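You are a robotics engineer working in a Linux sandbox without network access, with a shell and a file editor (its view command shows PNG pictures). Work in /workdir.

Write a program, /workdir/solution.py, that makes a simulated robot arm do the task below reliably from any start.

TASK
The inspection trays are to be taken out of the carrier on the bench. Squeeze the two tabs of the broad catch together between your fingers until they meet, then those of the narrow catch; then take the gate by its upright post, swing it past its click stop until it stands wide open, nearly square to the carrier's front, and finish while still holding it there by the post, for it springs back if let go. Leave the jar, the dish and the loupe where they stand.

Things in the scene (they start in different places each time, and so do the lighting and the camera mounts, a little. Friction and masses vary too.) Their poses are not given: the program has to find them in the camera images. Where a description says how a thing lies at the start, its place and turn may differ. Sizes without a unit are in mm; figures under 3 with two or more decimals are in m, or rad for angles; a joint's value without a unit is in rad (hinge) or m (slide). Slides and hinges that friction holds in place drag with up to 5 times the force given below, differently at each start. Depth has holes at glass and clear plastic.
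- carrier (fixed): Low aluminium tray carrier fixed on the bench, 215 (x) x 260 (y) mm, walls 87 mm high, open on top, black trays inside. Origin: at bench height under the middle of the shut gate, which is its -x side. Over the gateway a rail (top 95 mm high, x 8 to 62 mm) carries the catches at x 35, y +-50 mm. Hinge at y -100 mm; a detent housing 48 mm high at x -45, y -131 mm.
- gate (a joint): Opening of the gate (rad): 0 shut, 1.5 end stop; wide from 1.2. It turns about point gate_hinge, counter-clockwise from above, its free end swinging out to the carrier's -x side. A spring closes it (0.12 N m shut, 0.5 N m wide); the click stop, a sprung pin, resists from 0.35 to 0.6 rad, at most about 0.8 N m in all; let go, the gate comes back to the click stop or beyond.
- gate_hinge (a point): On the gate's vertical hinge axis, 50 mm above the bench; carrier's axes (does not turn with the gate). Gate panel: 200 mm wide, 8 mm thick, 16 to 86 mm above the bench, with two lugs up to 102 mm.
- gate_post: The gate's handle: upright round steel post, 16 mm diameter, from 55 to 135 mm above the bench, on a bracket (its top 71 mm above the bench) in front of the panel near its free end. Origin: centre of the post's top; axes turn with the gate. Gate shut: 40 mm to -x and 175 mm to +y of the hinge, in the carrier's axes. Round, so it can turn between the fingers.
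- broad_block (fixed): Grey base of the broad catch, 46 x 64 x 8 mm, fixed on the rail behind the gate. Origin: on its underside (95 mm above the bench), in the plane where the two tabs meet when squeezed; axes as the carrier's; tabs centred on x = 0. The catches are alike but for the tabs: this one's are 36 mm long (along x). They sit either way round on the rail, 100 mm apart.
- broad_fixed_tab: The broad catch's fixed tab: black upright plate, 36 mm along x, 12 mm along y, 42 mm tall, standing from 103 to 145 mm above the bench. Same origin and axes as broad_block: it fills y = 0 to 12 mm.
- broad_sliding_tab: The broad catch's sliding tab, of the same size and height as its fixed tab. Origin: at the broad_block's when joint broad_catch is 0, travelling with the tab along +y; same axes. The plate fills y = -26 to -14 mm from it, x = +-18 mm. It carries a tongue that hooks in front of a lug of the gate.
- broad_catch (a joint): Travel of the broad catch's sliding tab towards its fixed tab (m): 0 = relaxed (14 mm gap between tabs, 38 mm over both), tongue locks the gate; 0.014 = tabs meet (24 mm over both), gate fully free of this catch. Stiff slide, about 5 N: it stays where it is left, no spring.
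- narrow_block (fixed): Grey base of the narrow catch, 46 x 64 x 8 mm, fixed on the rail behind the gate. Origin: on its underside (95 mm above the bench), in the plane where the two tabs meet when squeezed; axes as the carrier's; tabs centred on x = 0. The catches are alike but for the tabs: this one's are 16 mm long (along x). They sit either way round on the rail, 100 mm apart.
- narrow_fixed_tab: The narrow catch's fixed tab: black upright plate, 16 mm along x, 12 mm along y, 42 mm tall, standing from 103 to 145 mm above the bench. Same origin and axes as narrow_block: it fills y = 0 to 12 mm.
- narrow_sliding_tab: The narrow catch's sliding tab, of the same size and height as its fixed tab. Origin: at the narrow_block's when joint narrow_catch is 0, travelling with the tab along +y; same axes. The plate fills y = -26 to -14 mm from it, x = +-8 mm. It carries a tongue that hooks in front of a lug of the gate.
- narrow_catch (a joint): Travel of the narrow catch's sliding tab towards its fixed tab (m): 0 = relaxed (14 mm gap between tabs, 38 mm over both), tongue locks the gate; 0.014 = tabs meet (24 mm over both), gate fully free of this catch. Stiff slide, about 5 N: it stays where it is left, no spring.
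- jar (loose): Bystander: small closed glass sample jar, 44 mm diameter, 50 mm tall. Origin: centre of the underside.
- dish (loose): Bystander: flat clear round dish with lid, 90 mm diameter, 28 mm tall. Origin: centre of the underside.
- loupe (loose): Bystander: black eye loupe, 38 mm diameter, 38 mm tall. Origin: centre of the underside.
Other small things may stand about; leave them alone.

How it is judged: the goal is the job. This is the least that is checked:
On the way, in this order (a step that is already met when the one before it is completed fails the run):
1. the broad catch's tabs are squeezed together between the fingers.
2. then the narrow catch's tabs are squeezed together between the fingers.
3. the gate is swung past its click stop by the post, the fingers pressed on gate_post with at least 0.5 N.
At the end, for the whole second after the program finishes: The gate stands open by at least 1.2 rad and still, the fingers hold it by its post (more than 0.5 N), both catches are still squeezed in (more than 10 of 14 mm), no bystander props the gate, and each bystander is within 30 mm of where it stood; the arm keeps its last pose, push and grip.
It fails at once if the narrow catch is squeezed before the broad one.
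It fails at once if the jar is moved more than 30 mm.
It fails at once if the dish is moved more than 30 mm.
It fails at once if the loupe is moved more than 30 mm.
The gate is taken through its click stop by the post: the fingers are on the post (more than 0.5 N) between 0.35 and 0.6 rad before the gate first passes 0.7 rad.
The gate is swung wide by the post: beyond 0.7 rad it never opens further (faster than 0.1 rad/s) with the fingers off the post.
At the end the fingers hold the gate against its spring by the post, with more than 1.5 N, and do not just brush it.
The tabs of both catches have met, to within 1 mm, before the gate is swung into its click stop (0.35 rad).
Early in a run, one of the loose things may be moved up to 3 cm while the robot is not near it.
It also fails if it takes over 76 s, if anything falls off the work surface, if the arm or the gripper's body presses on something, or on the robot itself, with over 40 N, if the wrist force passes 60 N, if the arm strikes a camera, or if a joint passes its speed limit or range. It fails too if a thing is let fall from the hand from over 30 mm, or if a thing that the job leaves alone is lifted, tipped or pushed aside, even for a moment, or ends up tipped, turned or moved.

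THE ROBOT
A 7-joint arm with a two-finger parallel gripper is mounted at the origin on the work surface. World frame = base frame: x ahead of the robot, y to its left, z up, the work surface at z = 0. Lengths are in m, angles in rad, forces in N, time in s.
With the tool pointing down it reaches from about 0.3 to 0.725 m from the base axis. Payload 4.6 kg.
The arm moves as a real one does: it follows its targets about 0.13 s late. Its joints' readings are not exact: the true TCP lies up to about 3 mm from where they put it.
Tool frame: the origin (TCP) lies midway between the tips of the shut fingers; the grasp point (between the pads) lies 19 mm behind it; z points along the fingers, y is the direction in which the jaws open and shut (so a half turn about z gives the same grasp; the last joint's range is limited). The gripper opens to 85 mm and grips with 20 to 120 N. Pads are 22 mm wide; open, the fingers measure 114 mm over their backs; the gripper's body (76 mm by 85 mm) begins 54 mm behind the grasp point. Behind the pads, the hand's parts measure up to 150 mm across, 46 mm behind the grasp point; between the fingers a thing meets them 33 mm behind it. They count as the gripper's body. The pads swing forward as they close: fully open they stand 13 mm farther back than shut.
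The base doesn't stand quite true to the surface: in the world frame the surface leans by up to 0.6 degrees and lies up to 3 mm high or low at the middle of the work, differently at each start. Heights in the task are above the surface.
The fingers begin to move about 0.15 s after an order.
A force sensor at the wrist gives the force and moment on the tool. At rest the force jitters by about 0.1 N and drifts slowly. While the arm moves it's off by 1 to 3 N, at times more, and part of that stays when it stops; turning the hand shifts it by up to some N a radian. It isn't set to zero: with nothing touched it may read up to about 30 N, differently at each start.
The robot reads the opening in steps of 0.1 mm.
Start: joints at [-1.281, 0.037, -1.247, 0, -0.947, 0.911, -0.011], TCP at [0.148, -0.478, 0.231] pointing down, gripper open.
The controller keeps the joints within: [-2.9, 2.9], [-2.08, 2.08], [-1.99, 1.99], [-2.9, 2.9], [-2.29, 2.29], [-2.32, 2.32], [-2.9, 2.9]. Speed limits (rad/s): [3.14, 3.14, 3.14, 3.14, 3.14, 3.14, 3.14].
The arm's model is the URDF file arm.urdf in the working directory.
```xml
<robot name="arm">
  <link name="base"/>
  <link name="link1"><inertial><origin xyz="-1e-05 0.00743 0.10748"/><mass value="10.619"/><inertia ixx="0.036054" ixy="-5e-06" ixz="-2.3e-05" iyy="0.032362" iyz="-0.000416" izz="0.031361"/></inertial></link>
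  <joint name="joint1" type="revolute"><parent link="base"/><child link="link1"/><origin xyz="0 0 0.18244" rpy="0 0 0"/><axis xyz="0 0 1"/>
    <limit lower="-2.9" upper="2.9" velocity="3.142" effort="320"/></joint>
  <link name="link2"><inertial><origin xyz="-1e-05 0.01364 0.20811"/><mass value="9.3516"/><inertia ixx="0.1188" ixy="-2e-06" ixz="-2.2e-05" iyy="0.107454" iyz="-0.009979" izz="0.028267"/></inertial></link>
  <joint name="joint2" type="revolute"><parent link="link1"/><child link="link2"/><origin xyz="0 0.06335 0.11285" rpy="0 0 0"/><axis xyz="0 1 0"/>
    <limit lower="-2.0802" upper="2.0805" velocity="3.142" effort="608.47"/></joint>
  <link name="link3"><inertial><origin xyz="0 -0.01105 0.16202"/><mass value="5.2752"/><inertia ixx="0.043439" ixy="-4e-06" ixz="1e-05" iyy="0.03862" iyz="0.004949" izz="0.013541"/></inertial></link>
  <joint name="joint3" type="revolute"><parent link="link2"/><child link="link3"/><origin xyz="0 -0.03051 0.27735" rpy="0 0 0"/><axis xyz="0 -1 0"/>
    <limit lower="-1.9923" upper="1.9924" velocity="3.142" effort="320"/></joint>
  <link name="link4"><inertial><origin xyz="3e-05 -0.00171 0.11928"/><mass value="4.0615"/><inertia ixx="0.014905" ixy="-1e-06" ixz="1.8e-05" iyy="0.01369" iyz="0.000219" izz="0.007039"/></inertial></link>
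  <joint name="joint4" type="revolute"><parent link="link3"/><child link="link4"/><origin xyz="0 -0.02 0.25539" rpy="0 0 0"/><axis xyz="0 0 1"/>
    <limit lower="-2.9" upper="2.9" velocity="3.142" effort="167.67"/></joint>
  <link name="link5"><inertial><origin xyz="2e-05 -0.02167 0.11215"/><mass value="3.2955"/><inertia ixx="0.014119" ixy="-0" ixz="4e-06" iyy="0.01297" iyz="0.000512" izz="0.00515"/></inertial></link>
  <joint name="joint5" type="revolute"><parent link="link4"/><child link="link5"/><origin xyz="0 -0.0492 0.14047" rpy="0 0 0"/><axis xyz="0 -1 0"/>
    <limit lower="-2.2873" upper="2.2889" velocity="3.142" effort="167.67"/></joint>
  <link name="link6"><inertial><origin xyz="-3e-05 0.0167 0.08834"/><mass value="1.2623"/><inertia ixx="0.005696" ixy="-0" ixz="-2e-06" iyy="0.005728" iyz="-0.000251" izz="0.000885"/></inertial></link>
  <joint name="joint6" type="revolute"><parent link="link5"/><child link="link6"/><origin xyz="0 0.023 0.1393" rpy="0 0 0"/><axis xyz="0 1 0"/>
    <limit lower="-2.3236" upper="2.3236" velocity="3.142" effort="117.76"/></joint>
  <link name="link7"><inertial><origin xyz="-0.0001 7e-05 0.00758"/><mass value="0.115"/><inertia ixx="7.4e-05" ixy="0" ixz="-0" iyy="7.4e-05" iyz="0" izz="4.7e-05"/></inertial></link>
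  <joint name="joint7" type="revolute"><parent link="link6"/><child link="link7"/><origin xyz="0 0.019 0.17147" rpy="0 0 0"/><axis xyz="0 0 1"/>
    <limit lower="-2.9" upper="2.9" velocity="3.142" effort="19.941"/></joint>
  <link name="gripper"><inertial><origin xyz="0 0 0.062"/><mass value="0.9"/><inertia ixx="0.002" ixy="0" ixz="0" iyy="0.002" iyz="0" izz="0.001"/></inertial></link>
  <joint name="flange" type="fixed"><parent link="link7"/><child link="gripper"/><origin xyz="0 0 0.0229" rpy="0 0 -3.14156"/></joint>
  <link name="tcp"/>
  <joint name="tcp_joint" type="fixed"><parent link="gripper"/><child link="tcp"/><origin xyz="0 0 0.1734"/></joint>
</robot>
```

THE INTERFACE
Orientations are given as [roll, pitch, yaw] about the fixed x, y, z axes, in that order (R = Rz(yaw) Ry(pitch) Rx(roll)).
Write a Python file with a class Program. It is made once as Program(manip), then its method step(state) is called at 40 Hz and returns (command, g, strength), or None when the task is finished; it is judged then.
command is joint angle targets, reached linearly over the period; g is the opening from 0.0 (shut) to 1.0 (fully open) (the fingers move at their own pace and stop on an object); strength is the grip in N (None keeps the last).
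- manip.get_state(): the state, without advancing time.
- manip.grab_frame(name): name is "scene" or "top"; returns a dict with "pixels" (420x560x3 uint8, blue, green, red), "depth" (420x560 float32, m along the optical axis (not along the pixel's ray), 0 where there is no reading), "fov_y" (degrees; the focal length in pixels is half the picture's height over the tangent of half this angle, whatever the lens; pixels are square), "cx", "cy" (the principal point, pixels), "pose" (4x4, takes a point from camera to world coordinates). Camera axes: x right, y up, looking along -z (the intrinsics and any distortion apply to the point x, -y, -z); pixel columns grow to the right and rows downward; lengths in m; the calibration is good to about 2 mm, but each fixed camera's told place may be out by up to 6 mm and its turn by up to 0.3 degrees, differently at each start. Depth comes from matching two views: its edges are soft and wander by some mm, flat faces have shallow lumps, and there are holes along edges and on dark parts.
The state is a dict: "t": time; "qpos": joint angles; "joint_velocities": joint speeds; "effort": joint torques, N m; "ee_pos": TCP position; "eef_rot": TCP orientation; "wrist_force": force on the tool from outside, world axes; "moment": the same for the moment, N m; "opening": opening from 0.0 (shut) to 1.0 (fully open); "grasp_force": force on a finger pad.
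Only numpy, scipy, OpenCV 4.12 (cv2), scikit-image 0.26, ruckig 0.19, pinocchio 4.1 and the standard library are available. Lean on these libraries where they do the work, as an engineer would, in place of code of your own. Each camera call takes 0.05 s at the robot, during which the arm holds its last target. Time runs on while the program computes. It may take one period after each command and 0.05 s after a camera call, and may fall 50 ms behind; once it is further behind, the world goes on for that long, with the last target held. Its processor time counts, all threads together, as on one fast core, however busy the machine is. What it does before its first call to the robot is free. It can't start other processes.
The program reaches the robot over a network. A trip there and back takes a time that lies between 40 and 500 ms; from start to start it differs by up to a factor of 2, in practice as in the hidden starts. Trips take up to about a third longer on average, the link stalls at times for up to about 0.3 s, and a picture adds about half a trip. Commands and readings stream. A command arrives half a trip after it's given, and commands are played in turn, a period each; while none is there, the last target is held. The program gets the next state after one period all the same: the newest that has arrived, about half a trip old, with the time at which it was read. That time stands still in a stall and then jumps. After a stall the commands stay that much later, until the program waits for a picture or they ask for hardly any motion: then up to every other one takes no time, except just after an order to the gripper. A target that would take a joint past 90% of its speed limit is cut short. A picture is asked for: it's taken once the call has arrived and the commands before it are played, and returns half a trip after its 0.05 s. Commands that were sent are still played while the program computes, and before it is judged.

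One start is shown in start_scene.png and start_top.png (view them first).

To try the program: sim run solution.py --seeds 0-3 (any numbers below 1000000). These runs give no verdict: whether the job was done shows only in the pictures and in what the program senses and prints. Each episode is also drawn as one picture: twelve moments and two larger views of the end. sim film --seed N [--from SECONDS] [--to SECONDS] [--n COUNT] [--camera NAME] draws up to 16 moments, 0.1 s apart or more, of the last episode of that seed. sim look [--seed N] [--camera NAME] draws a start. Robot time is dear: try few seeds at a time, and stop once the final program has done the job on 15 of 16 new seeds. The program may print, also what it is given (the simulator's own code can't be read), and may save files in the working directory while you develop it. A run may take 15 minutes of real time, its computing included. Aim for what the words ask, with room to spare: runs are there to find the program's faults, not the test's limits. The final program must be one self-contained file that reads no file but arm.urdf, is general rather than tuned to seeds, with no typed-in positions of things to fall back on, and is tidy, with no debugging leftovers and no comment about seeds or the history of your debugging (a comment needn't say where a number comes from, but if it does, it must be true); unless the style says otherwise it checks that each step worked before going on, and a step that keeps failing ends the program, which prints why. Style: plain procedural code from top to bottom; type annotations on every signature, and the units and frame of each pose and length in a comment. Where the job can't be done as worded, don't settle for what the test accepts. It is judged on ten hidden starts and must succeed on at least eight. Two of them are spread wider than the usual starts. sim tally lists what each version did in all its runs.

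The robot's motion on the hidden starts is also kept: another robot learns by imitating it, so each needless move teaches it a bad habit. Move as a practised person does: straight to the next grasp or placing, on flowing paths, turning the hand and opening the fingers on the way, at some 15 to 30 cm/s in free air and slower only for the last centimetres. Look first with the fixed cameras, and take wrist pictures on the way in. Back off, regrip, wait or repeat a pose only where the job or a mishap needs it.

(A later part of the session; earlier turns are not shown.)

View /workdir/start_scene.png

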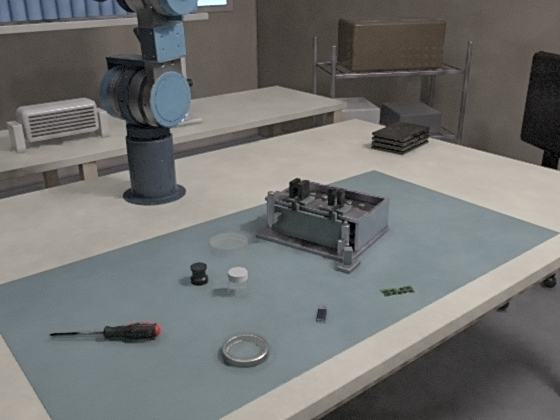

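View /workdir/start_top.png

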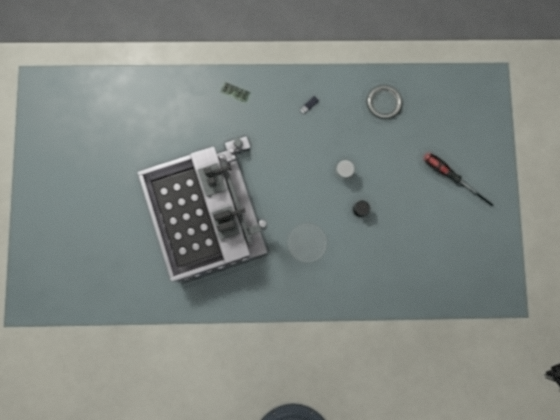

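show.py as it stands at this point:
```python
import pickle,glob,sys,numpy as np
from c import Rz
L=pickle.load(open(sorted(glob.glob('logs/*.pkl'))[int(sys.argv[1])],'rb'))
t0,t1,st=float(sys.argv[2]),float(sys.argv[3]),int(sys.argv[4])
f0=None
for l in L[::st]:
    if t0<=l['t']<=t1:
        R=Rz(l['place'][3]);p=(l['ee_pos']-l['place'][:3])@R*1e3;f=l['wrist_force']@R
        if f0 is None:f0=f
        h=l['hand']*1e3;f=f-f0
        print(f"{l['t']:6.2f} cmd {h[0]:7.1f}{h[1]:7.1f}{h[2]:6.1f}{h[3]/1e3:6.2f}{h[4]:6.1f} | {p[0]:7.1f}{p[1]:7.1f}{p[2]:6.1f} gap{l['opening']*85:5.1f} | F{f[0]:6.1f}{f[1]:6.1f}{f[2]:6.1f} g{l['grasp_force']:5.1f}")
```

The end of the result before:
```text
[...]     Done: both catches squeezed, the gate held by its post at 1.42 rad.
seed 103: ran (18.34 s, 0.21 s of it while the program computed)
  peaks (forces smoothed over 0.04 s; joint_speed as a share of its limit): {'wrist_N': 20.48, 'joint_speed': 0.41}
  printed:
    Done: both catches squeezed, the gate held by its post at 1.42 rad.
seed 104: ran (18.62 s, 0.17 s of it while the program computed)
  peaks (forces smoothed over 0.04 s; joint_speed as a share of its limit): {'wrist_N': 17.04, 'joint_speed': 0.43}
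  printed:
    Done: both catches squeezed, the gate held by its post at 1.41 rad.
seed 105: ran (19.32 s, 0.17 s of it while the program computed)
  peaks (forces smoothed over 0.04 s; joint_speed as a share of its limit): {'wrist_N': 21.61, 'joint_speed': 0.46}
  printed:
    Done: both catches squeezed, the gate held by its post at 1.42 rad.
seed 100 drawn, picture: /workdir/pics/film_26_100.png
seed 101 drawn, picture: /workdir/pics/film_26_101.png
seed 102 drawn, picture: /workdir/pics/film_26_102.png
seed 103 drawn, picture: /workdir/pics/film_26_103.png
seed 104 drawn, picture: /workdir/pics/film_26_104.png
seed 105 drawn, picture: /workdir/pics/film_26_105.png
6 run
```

```bash
cd /workdir; cat > ends.py <<'E'
import sys,glob,cv2,numpy as np
rows=[]
for s in sys.argv[1:]:
    im=cv2.imread(sorted(glob.glob(f'pics/film_*_{s}.png'))[-1])
    a=cv2.resize(im[:225,:300],(600,450))[130:380,100:560]; b=im[675:,600:][130:380,100:560].copy()
    cv2.putText(b,s,(5,20),0,.7,(0,255,255),2); rows.append(np.hstack([a,b]))
cv2.imwrite('m.png',np.vstack([np.hstack(rows[i:i+2]) for i in range(0,len(rows),2)]))
E
python ends.py 100 101 102 103 104 105; sim film --seed 103 --from 4.5 --to 11 --n 12
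```

View /workdir/m.png

```text
picture: /workdir/pics/part_0_103.png
```

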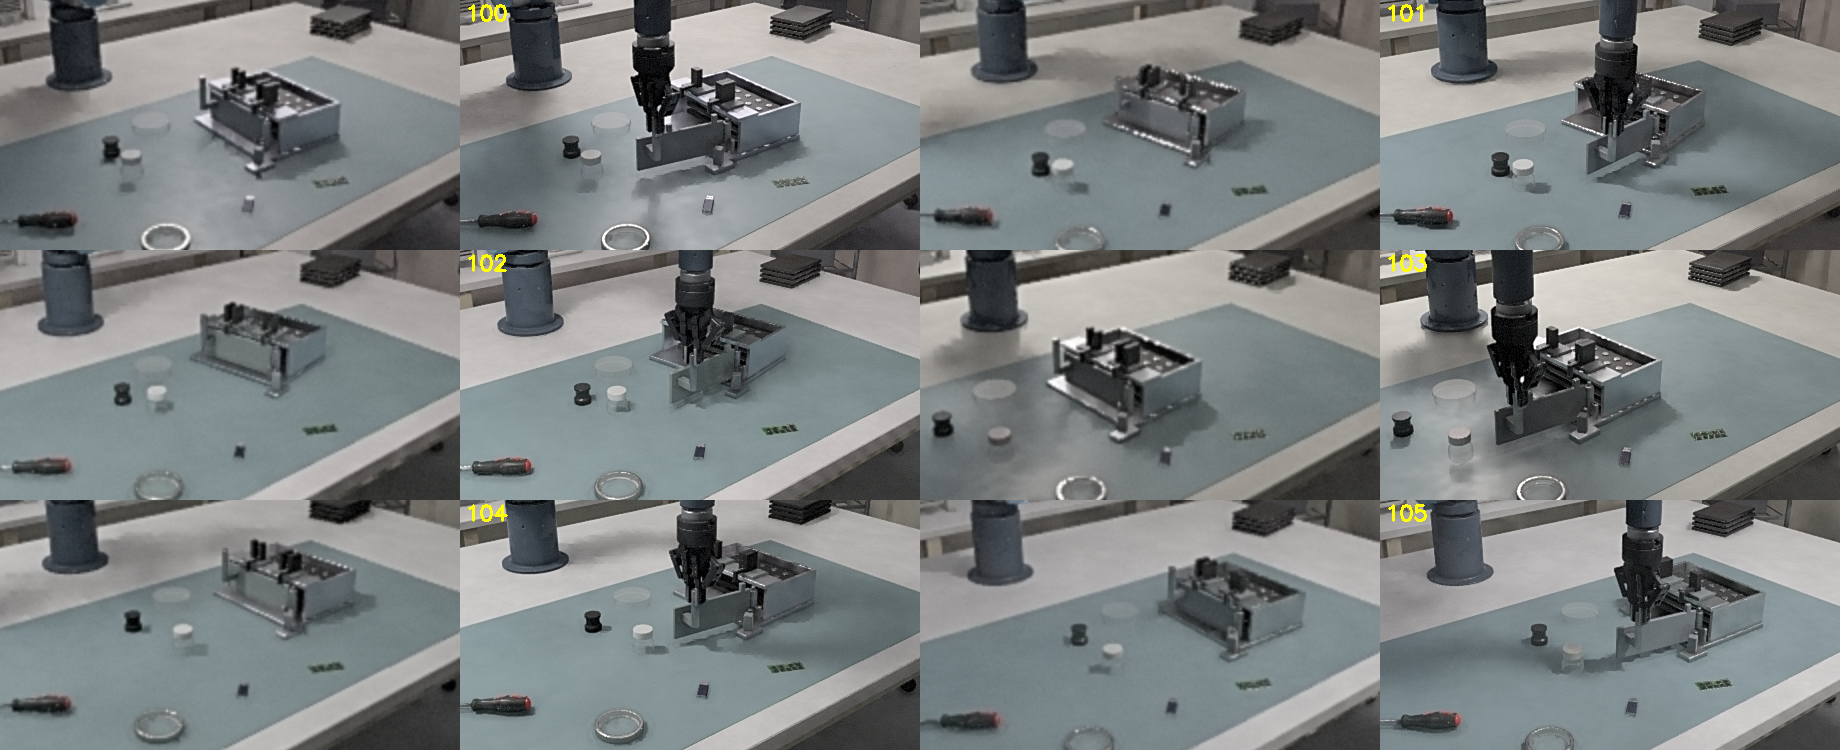

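View /workdir/pics/part_0_103.png

```bash
cd /workdir; sim run solution.py --seeds 106-110 | grep -v -e drawn -e printed; sim run solution.py --seeds 111-115 | grep -v -e drawn -e printed; python ends.py $(seq 106 115); sim tally
```

View /workdir/m.png

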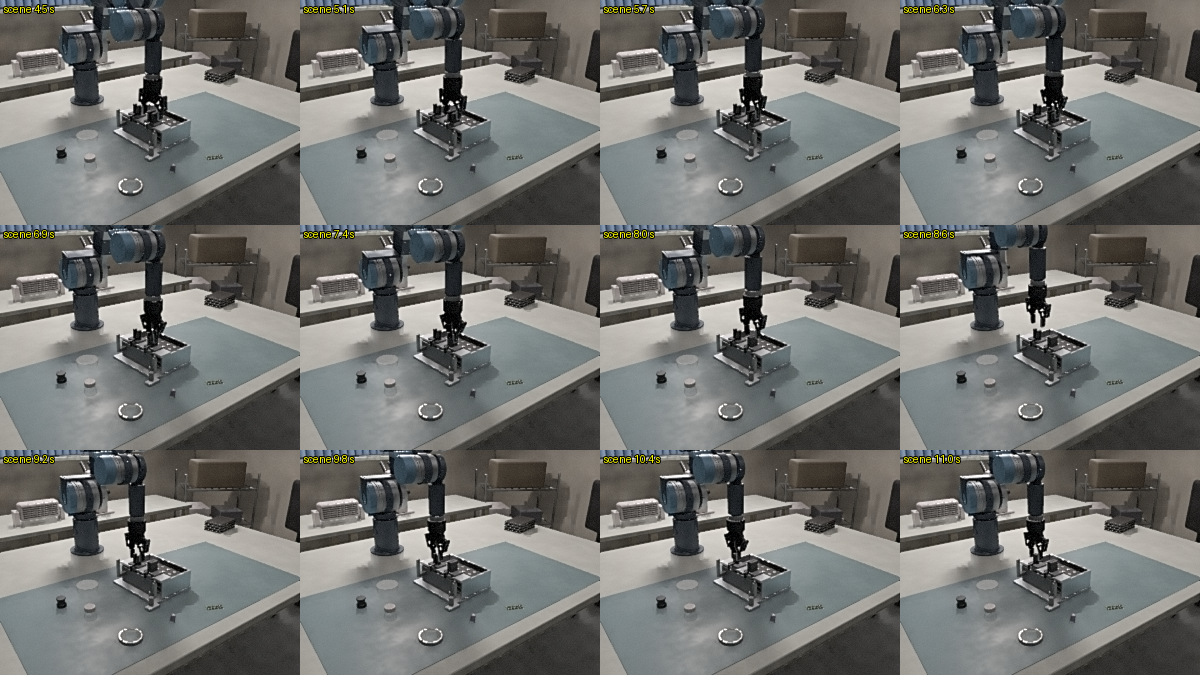

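```text
seed 106: ran (18.91 s, 0.17 s of it while the program computed)
  peaks (forces smoothed over 0.04 s; joint_speed as a share of its limit): {'wrist_N': 32.07, 'joint_speed': 0.41}
    Done: both catches squeezed, the gate held by its post at 1.42 rad.
seed 107: ran (18.75 s, 0.21 s of it while the program computed)
  peaks (forces smoothed over 0.04 s; joint_speed as a share of its limit): {'wrist_N': 14.37, 'joint_speed': 0.44}
    Done: both catches squeezed, the gate held by its post at 1.42 rad.
seed 108: ran (18.53 s, 0.13 s of it while the program computed)
  peaks (forces smoothed over 0.04 s; joint_speed as a share of its limit): {'wrist_N': 18.08, 'joint_speed': 0.43}
    Done: both catches squeezed, the gate held by its post at 1.42 rad.
seed 109: ran (19.29 s, 0.23 s of it while the program computed)
  peaks (forces smoothed over 0.04 s; joint_speed as a share of its limit): {'wrist_N': 32.09, 'joint_speed': 0.42}
    Done: both catches squeezed, the gate held by its post at 1.42 rad.
seed 110: stopped at 6.84 s: the force at the wrist passed 60 N (6.84 s, 0.21 s of it while the program computed)
  peaks (forces smoothed over 0.04 s; joint_speed as a share of its limit): {'wrist_N': 60.52, 'joint_speed': 0.21}
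    Stopped: the hand is pressing too hard on something.
5 run
seed 111: ran (18.58 s, 0.25 s of it while the program computed)
  peaks (forces smoothed over 0.04 s; joint_speed as a share of its limit): {'wrist_N': 15.42, 'joint_speed': 0.43}
    Done: both catches squeezed, the gate held by its post at 1.42 rad.
seed 112: ran (18.95 s, 0.17 s of it while the program computed)
  peaks (forces smoothed over 0.04 s; joint_speed as a share of its limit): {'wrist_N': 21.06, 'joint_speed': 0.44}
    Done: both catches squeezed, the gate held by its post at 1.42 rad.
seed 113: ran (19.27 s, 0.18 s of it while the program computed)
  peaks (forces smoothed over 0.04 s; joint_speed as a share of its limit): {'wrist_N': 23.67, 'joint_speed': 0.44}
    Done: both catches squeezed, the gate held by its post at 1.41 rad.
seed 114: ran (17.92 s, 0.25 s of it while the program computed)
  peaks (forces smoothed over 0.04 s; joint_speed as a share of its limit): {'wrist_N': 27.98, 'joint_speed': 0.41}
    Done: both catches squeezed, the gate held by its post at 1.42 rad.
seed 115: ran (18.7 s, 0.17 s of it while the program computed)
  peaks (forces smoothed over 0.04 s; joint_speed as a share of its limit): {'wrist_N': 30.87, 'joint_speed': 0.41}
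    Done: both catches squeezed, the gate held by its post at 1.42 rad.
5 run
version 1, cap.py: 14 runs, on seeds 0-13; peak wrist force 0 N, highest fall 0 mm, largest shift of a thing to be left alone 0 mm
version 2, dev.py: 1 runs, on seeds 0; peak wrist force 28 N, highest fall 0 mm, largest shift of a thing to be left alone 0 mm
version 3, dev.py: 2 runs, on seeds 0-1; peak wrist force 44 N, highest fall 0 mm, largest shift of a thing to be left alone 0 mm
version 4, dev.py: 3 runs, on seeds 0,8,11; peak wrist force 23 N, highest fall 0 mm, largest shift of a thing to be left alone 0 mm
version 5, solution.py as it stands: 16 runs, on seeds 100-115; peak wrist force 60 N, highest fall 0 mm, largest shift of a thing to be left alone 0 mm
```

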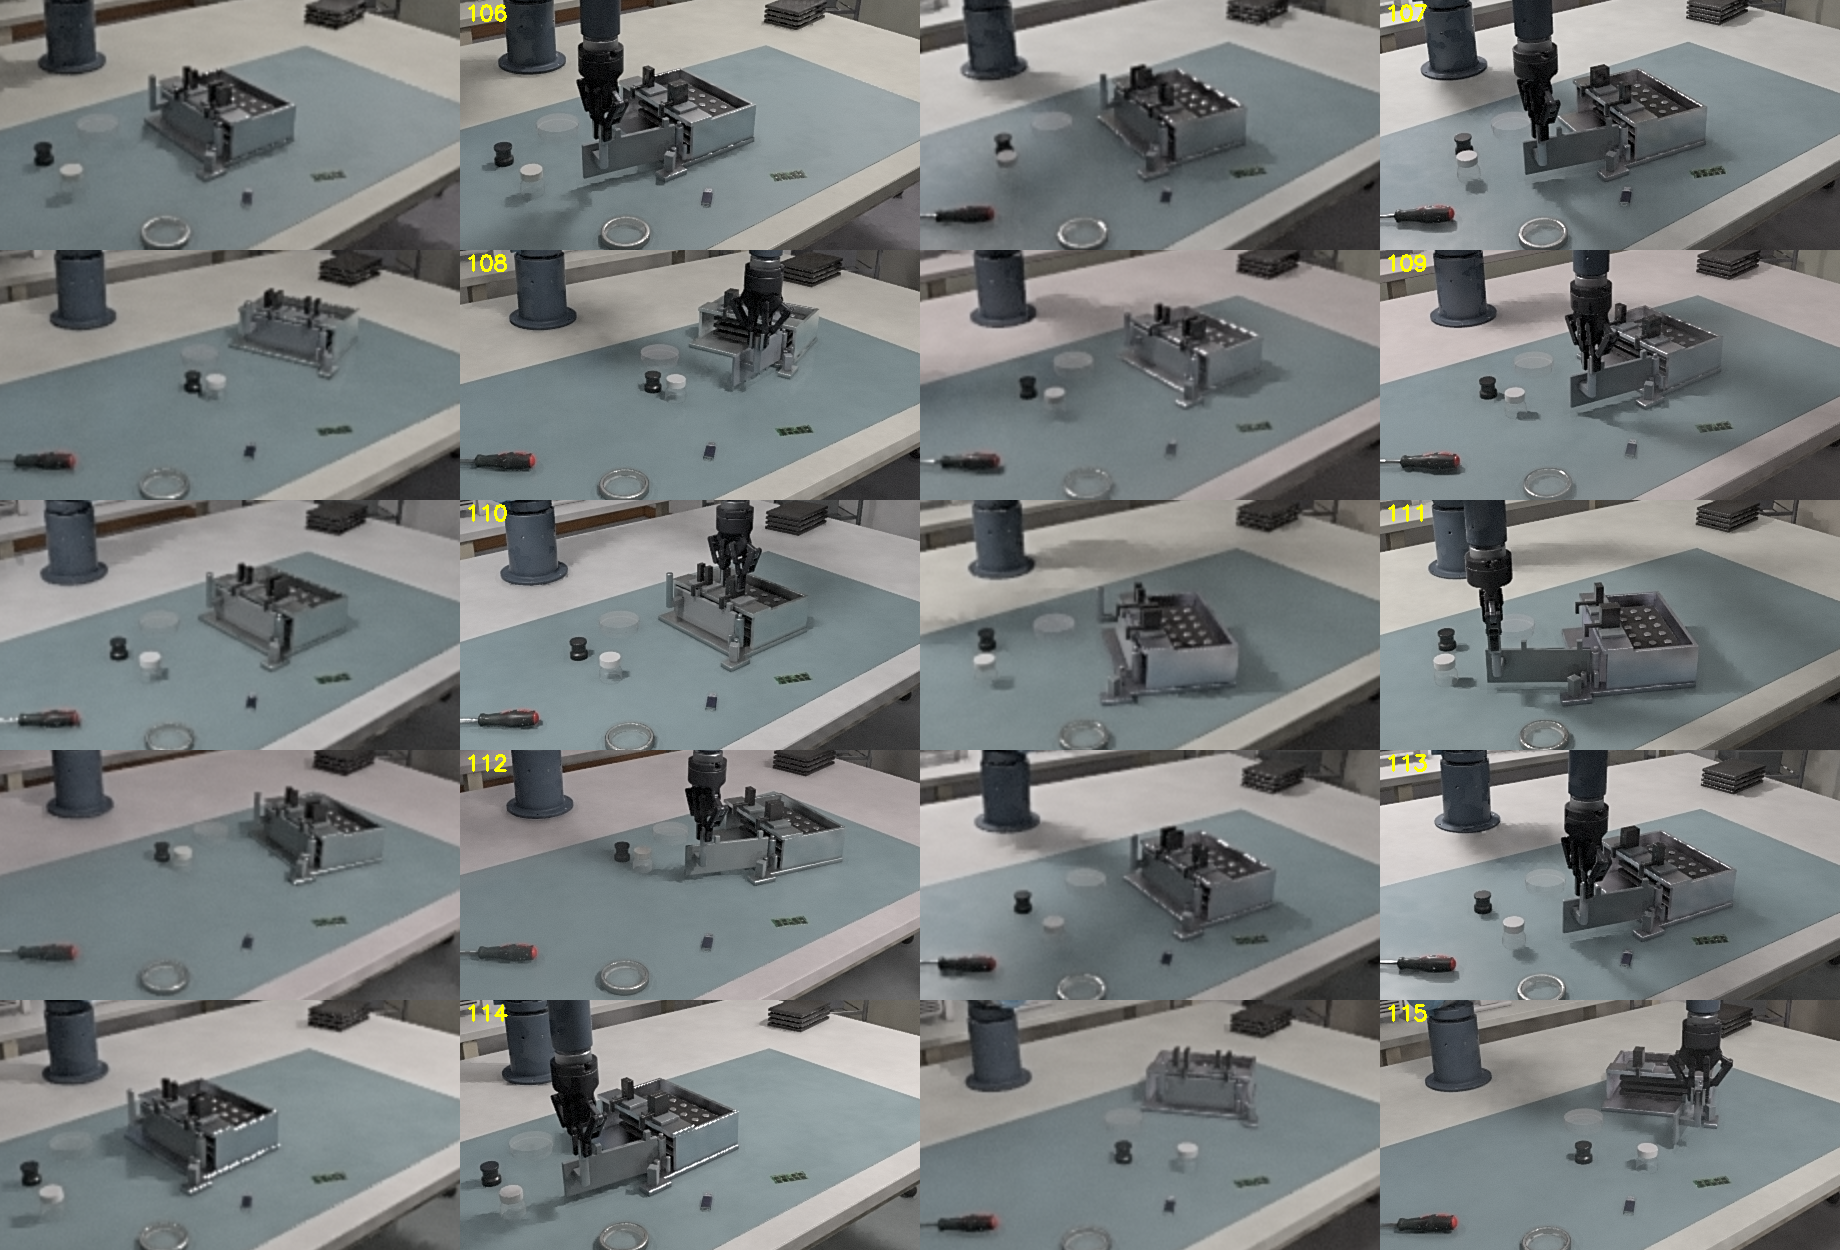

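```bash
cd /workdir; cat solution.py log.txt > dev.py; sim run dev.py --seeds 110 | grep -v drawn; python show.py -1 5.4 7 1
```

```text
seed 110: stopped at 6.84 s: the force at the wrist passed 60 N (6.84 s, 0.21 s of it while the program computed)
  peaks (forces smoothed over 0.04 s; joint_speed as a share of its limit): {'wrist_N': 60.52, 'joint_speed': 0.21}
  printed:
    Stopped: the hand is pressing too hard on something.
    /workdir/logs/1799222127.035.pkl
1 run
  5.41 cmd    35.0  -47.0 117.1  0.00  59.1 |    35.0  -47.1 114.4 gap 69.3 | F   0.0   0.0   0.0 g  0.0
  5.42 cmd    35.0  -47.0 117.2  0.00  58.4 |    35.0  -47.1 114.5 gap 68.9 | F  -0.3  -0.1   0.3 g  0.0
  5.46 cmd    35.0  -47.0 117.4  0.00  57.7 |    35.0  -47.1 114.8 gap 68.2 | F  -0.4  -0.3   0.1 g  0.0
  5.48 cmd    35.0  -47.0 117.5  0.00  57.0 |    35.0  -47.1 115.0 gap 67.5 | F  -0.3  -0.2   0.0 g  0.0
  5.50 cmd    35.0  -47.0 117.6  0.00  56.4 |    35.0  -47.1 115.2 gap 66.9 | F  -0.1  -0.5   0.1 g  0.0
  5.52 cmd    35.0  -47.0 117.7  0.00  56.0 |    35.0  -47.1 115.3 gap 66.5 | F  -0.2  -0.5   0.2 g  0.0
  5.55 cmd    35.0  -47.0 117.9  0.00  55.3 |    35.0  -47.1 115.6 gap 65.4 | F  -0.1  -0.8  -0.1 g  0.0
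  5.58 cmd    35.0  -47.0 118.0  0.00  54.5 |    35.0  -47.1 115.9 gap 64.4 | F  -0.1  -0.8  -0.1 g  0.0
  5.60 cmd    35.0  -47.0 118.2  0.00  53.8 |    35.0  -47.1 116.0 gap 63.9 | F   0.2  -0.7  -0.1 g  0.0
  5.62 cmd    35.0  -47.0 118.3  0.00  53.0 |    35.0  -47.1 116.2 gap 63.2 | F   0.0  -0.7   0.1 g  0.0
  5.66 cmd    35.0  -47.0 118.5  0.00  52.3 |    35.0  -47.1 116.4 gap 62.2 | F  -0.2  -0.8   0.2 g  0.0
  5.68 cmd    35.0  -47.0 118.6  0.00  51.5 |    35.0  -47.1 116.5 gap 61.5 | F  -0.1  -0.8  -0.1 g  0.0
  5.70 cmd    35.0  -47.0 118.8  0.00  50.8 |    35.0  -47.1 116.6 gap 61.2 | F   0.1  -0.7   0.1 g  0.0
  5.72 cmd    35.0  -47.0 118.8  0.00  50.4 |    35.0  -47.1 116.7 gap 60.9 | F   0.0  -0.9  -0.3 g  0.0
  5.75 cmd    35.0  -47.0 118.9  0.00  50.1 |    35.0  -47.0 116.8 gap 60.6 | F  -0.1  -0.8  -0.1 g  0.0
  5.78 cmd    35.0  -47.0 119.0  0.00  49.7 |    35.0  -47.0 117.0 gap 60.2 | F  -0.2  -0.7  -0.1 g  0.0
  5.80 cmd    35.0  -47.0 119.1  0.00  49.0 |    35.0  -47.0 117.1 gap 59.5 | F  -0.2  -0.7  -0.1 g  0.0
  5.83 cmd    35.0  -47.0 119.2  0.00  48.3 |    35.0  -47.0 117.2 gap 58.8 | F  -0.3  -0.7  -0.1 g  0.0
  5.85 cmd    35.0  -47.0 119.3  0.00  47.7 |    35.0  -47.0 117.4 gap 58.2 | F  -0.2  -0.6  -0.0 g  0.0
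  5.88 cmd    35.0  -66.8 119.3  0.00  47.7 |    35.0  -66.9 117.6 gap 57.3 | F  -0.2  -0.7   0.0 g  0.3
  5.90 cmd    35.0  -66.9 119.3  0.00  47.7 |    35.0  -67.0 117.7 gap 56.8 | F  -0.9  -4.7   0.7 g  2.4
  5.93 cmd    35.0  -66.9 119.3  0.00  47.7 |    35.1  -67.2 117.9 gap 56.3 | F  -1.6  -7.6  -3.7 g  3.4
  5.95 cmd    35.0  -66.7 119.3  0.00  47.4 |    35.1  -67.3 118.0 gap 55.9 | F  -1.9  -8.6  -4.0 g  3.8
  5.97 cmd    35.0  -66.2 119.4  0.00  46.8 |    35.1  -67.4 118.2 gap 55.0 | F  -2.2  -8.3  -3.3 g  3.8
  6.00 cmd    34.9  -65.6 119.6  0.00  46.0 |    35.1  -67.5 118.3 gap 54.3 | F  -2.6  -8.2  -3.2 g  3.8
  6.02 cmd    34.9  -64.9 119.7  0.00  45.2 |    35.1  -67.6 118.4 gap 54.0 | F  -2.3  -8.2  -4.4 g  3.8
  6.06 cmd    34.9  -64.2 119.8  0.00  44.3 |    35.1  -67.7 118.6 gap 52.6 | F  -2.4  -7.9  -3.1 g  3.8
  6.08 cmd    34.9  -63.4 119.9  0.00  43.4 |    35.1  -67.7 118.7 gap 52.1 | F  -2.5  -8.0  -2.7 g  3.8
  6.10 cmd    34.9  -62.7 120.0  0.00  42.6 |    35.1  -67.7 118.8 gap 51.4 | F  -2.4  -8.1  -2.2 g  3.8
  6.13 cmd    34.9  -62.0 120.2  0.00  41.7 |    35.1  -67.8 119.0 gap 50.7 | F  -2.5  -7.9  -3.7 g  3.8
  6.15 cmd    34.9  -61.3 120.3  0.00  40.8 |    35.1  -67.8 119.1 gap 50.4 | F  -2.5  -8.0  -4.4 g  3.8
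  6.17 cmd    34.9  -60.6 120.4  0.00  40.0 |    35.1  -67.7 119.1 gap 50.1 | F  -2.4  -8.1  -4.1 g  3.8
  6.20 cmd    34.8  -59.9 120.5  0.00  39.1 |    35.1  -67.7 119.2 gap 49.5 | F  -2.5  -8.1  -2.7 g  3.8
  6.22 cmd    34.8  -59.2 120.6  0.00  38.3 |    35.1  -67.8 119.3 gap 48.8 | F  -2.8  -8.0  -1.7 g  3.8
  6.26 cmd    34.8  -58.6 120.7  0.00  37.5 |    35.1  -67.8 119.4 gap 48.0 | F  -3.0  -8.0  -2.0 g  3.8
  6.28 cmd    34.8  -58.2 120.7  0.00  36.8 |    35.1  -67.8 119.5 gap 47.9 | F  -2.7  -8.0  -4.3 g  3.8
  6.30 cmd    34.8  -57.8 120.8  0.00  36.2 |    35.1  -67.8 119.7 gap 47.9 | F  -1.6  -8.3  -7.4 g  3.7
  6.33 cmd    34.8  -57.5 120.9  0.00  35.6 |    35.0  -67.6 119.8 gap 47.7 | F  -0.3  -8.5  -7.9 g  3.9
  6.36 cmd    34.8  -57.3 120.9  0.00  35.1 |    35.0  -67.0 120.0 gap 47.6 | F   0.5  -8.1  -7.8 g  3.9
  6.38 cmd    34.8  -57.0 120.9  0.00  34.5 |    35.0  -66.6 120.1 gap 47.2 | F   0.5  -7.9  -7.3 g  3.9
  6.40 cmd    34.8  -56.7 121.0  0.00  34.0 |    34.9  -66.1 120.2 gap 46.6 | F   0.9  -8.2  -6.7 g  3.9
  6.42 cmd    34.8  -56.5 121.0  0.00  33.5 |    34.9  -65.6 120.4 gap 45.8 | F   0.8  -8.2  -6.6 g  3.9
  6.45 cmd    34.8  -56.2 121.1  0.00  32.9 |    34.9  -64.9 120.5 gap 44.9 | F   0.7  -8.5  -7.1 g  3.9
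  6.48 cmd    34.8  -55.9 121.1  0.00  32.4 |    34.9  -64.1 120.7 gap 43.8 | F   0.7  -8.7  -6.9 g  3.9
  6.50 cmd    34.8  -55.7 121.1  0.00  31.8 |    34.9  -63.6 120.8 gap 43.2 | F   0.6  -8.9  -7.1 g  3.9
  6.52 cmd    34.8  -55.4 121.2  0.00  31.3 |    34.9  -63.2 120.8 gap 42.8 | F   0.7  -8.9  -8.1 g  3.9
  6.54 cmd    34.8  -55.1 121.2  0.00  30.8 |    34.9  -62.5 121.0 gap 42.0 | F   0.5  -8.5  -8.3 g  3.9
  6.58 cmd    34.8  -55.0 121.2  0.00  30.2 |    35.0  -62.4 121.4 gap 40.4 | F  -2.3 -21.7 -15.5 g 10.2
  6.60 cmd    34.8  -54.8 121.2  0.00  29.7 |    35.0  -62.6 121.5 gap 39.9 | F  -2.9 -25.9 -16.3 g 12.4
  6.62 cmd    34.8  -54.6 121.3  0.00  29.1 |    35.0  -62.9 121.7 gap 39.2 | F  -2.0 -30.6 -17.7 g 14.9
  6.65 cmd    34.8  -54.5 121.3  0.00  28.6 |    34.9  -63.1 121.8 gap 38.3 | F  -1.2 -34.6 -19.9 g 16.6
  6.67 cmd    34.8  -54.3 121.3  0.00  28.0 |    34.9  -63.4 121.9 gap 37.6 | F  -0.7 -38.0 -22.3 g 18.4
  6.69 cmd    34.8  -54.2 121.3  0.00  27.5 |    34.9  -63.5 122.0 gap 37.2 | F  -0.6 -38.0 -25.5 g 18.2
  6.73 cmd    34.8  -54.2 121.3  0.00  27.5 |    34.9  -63.8 122.2 gap 36.2 | F  -0.5 -44.4 -26.4 g 21.4
```

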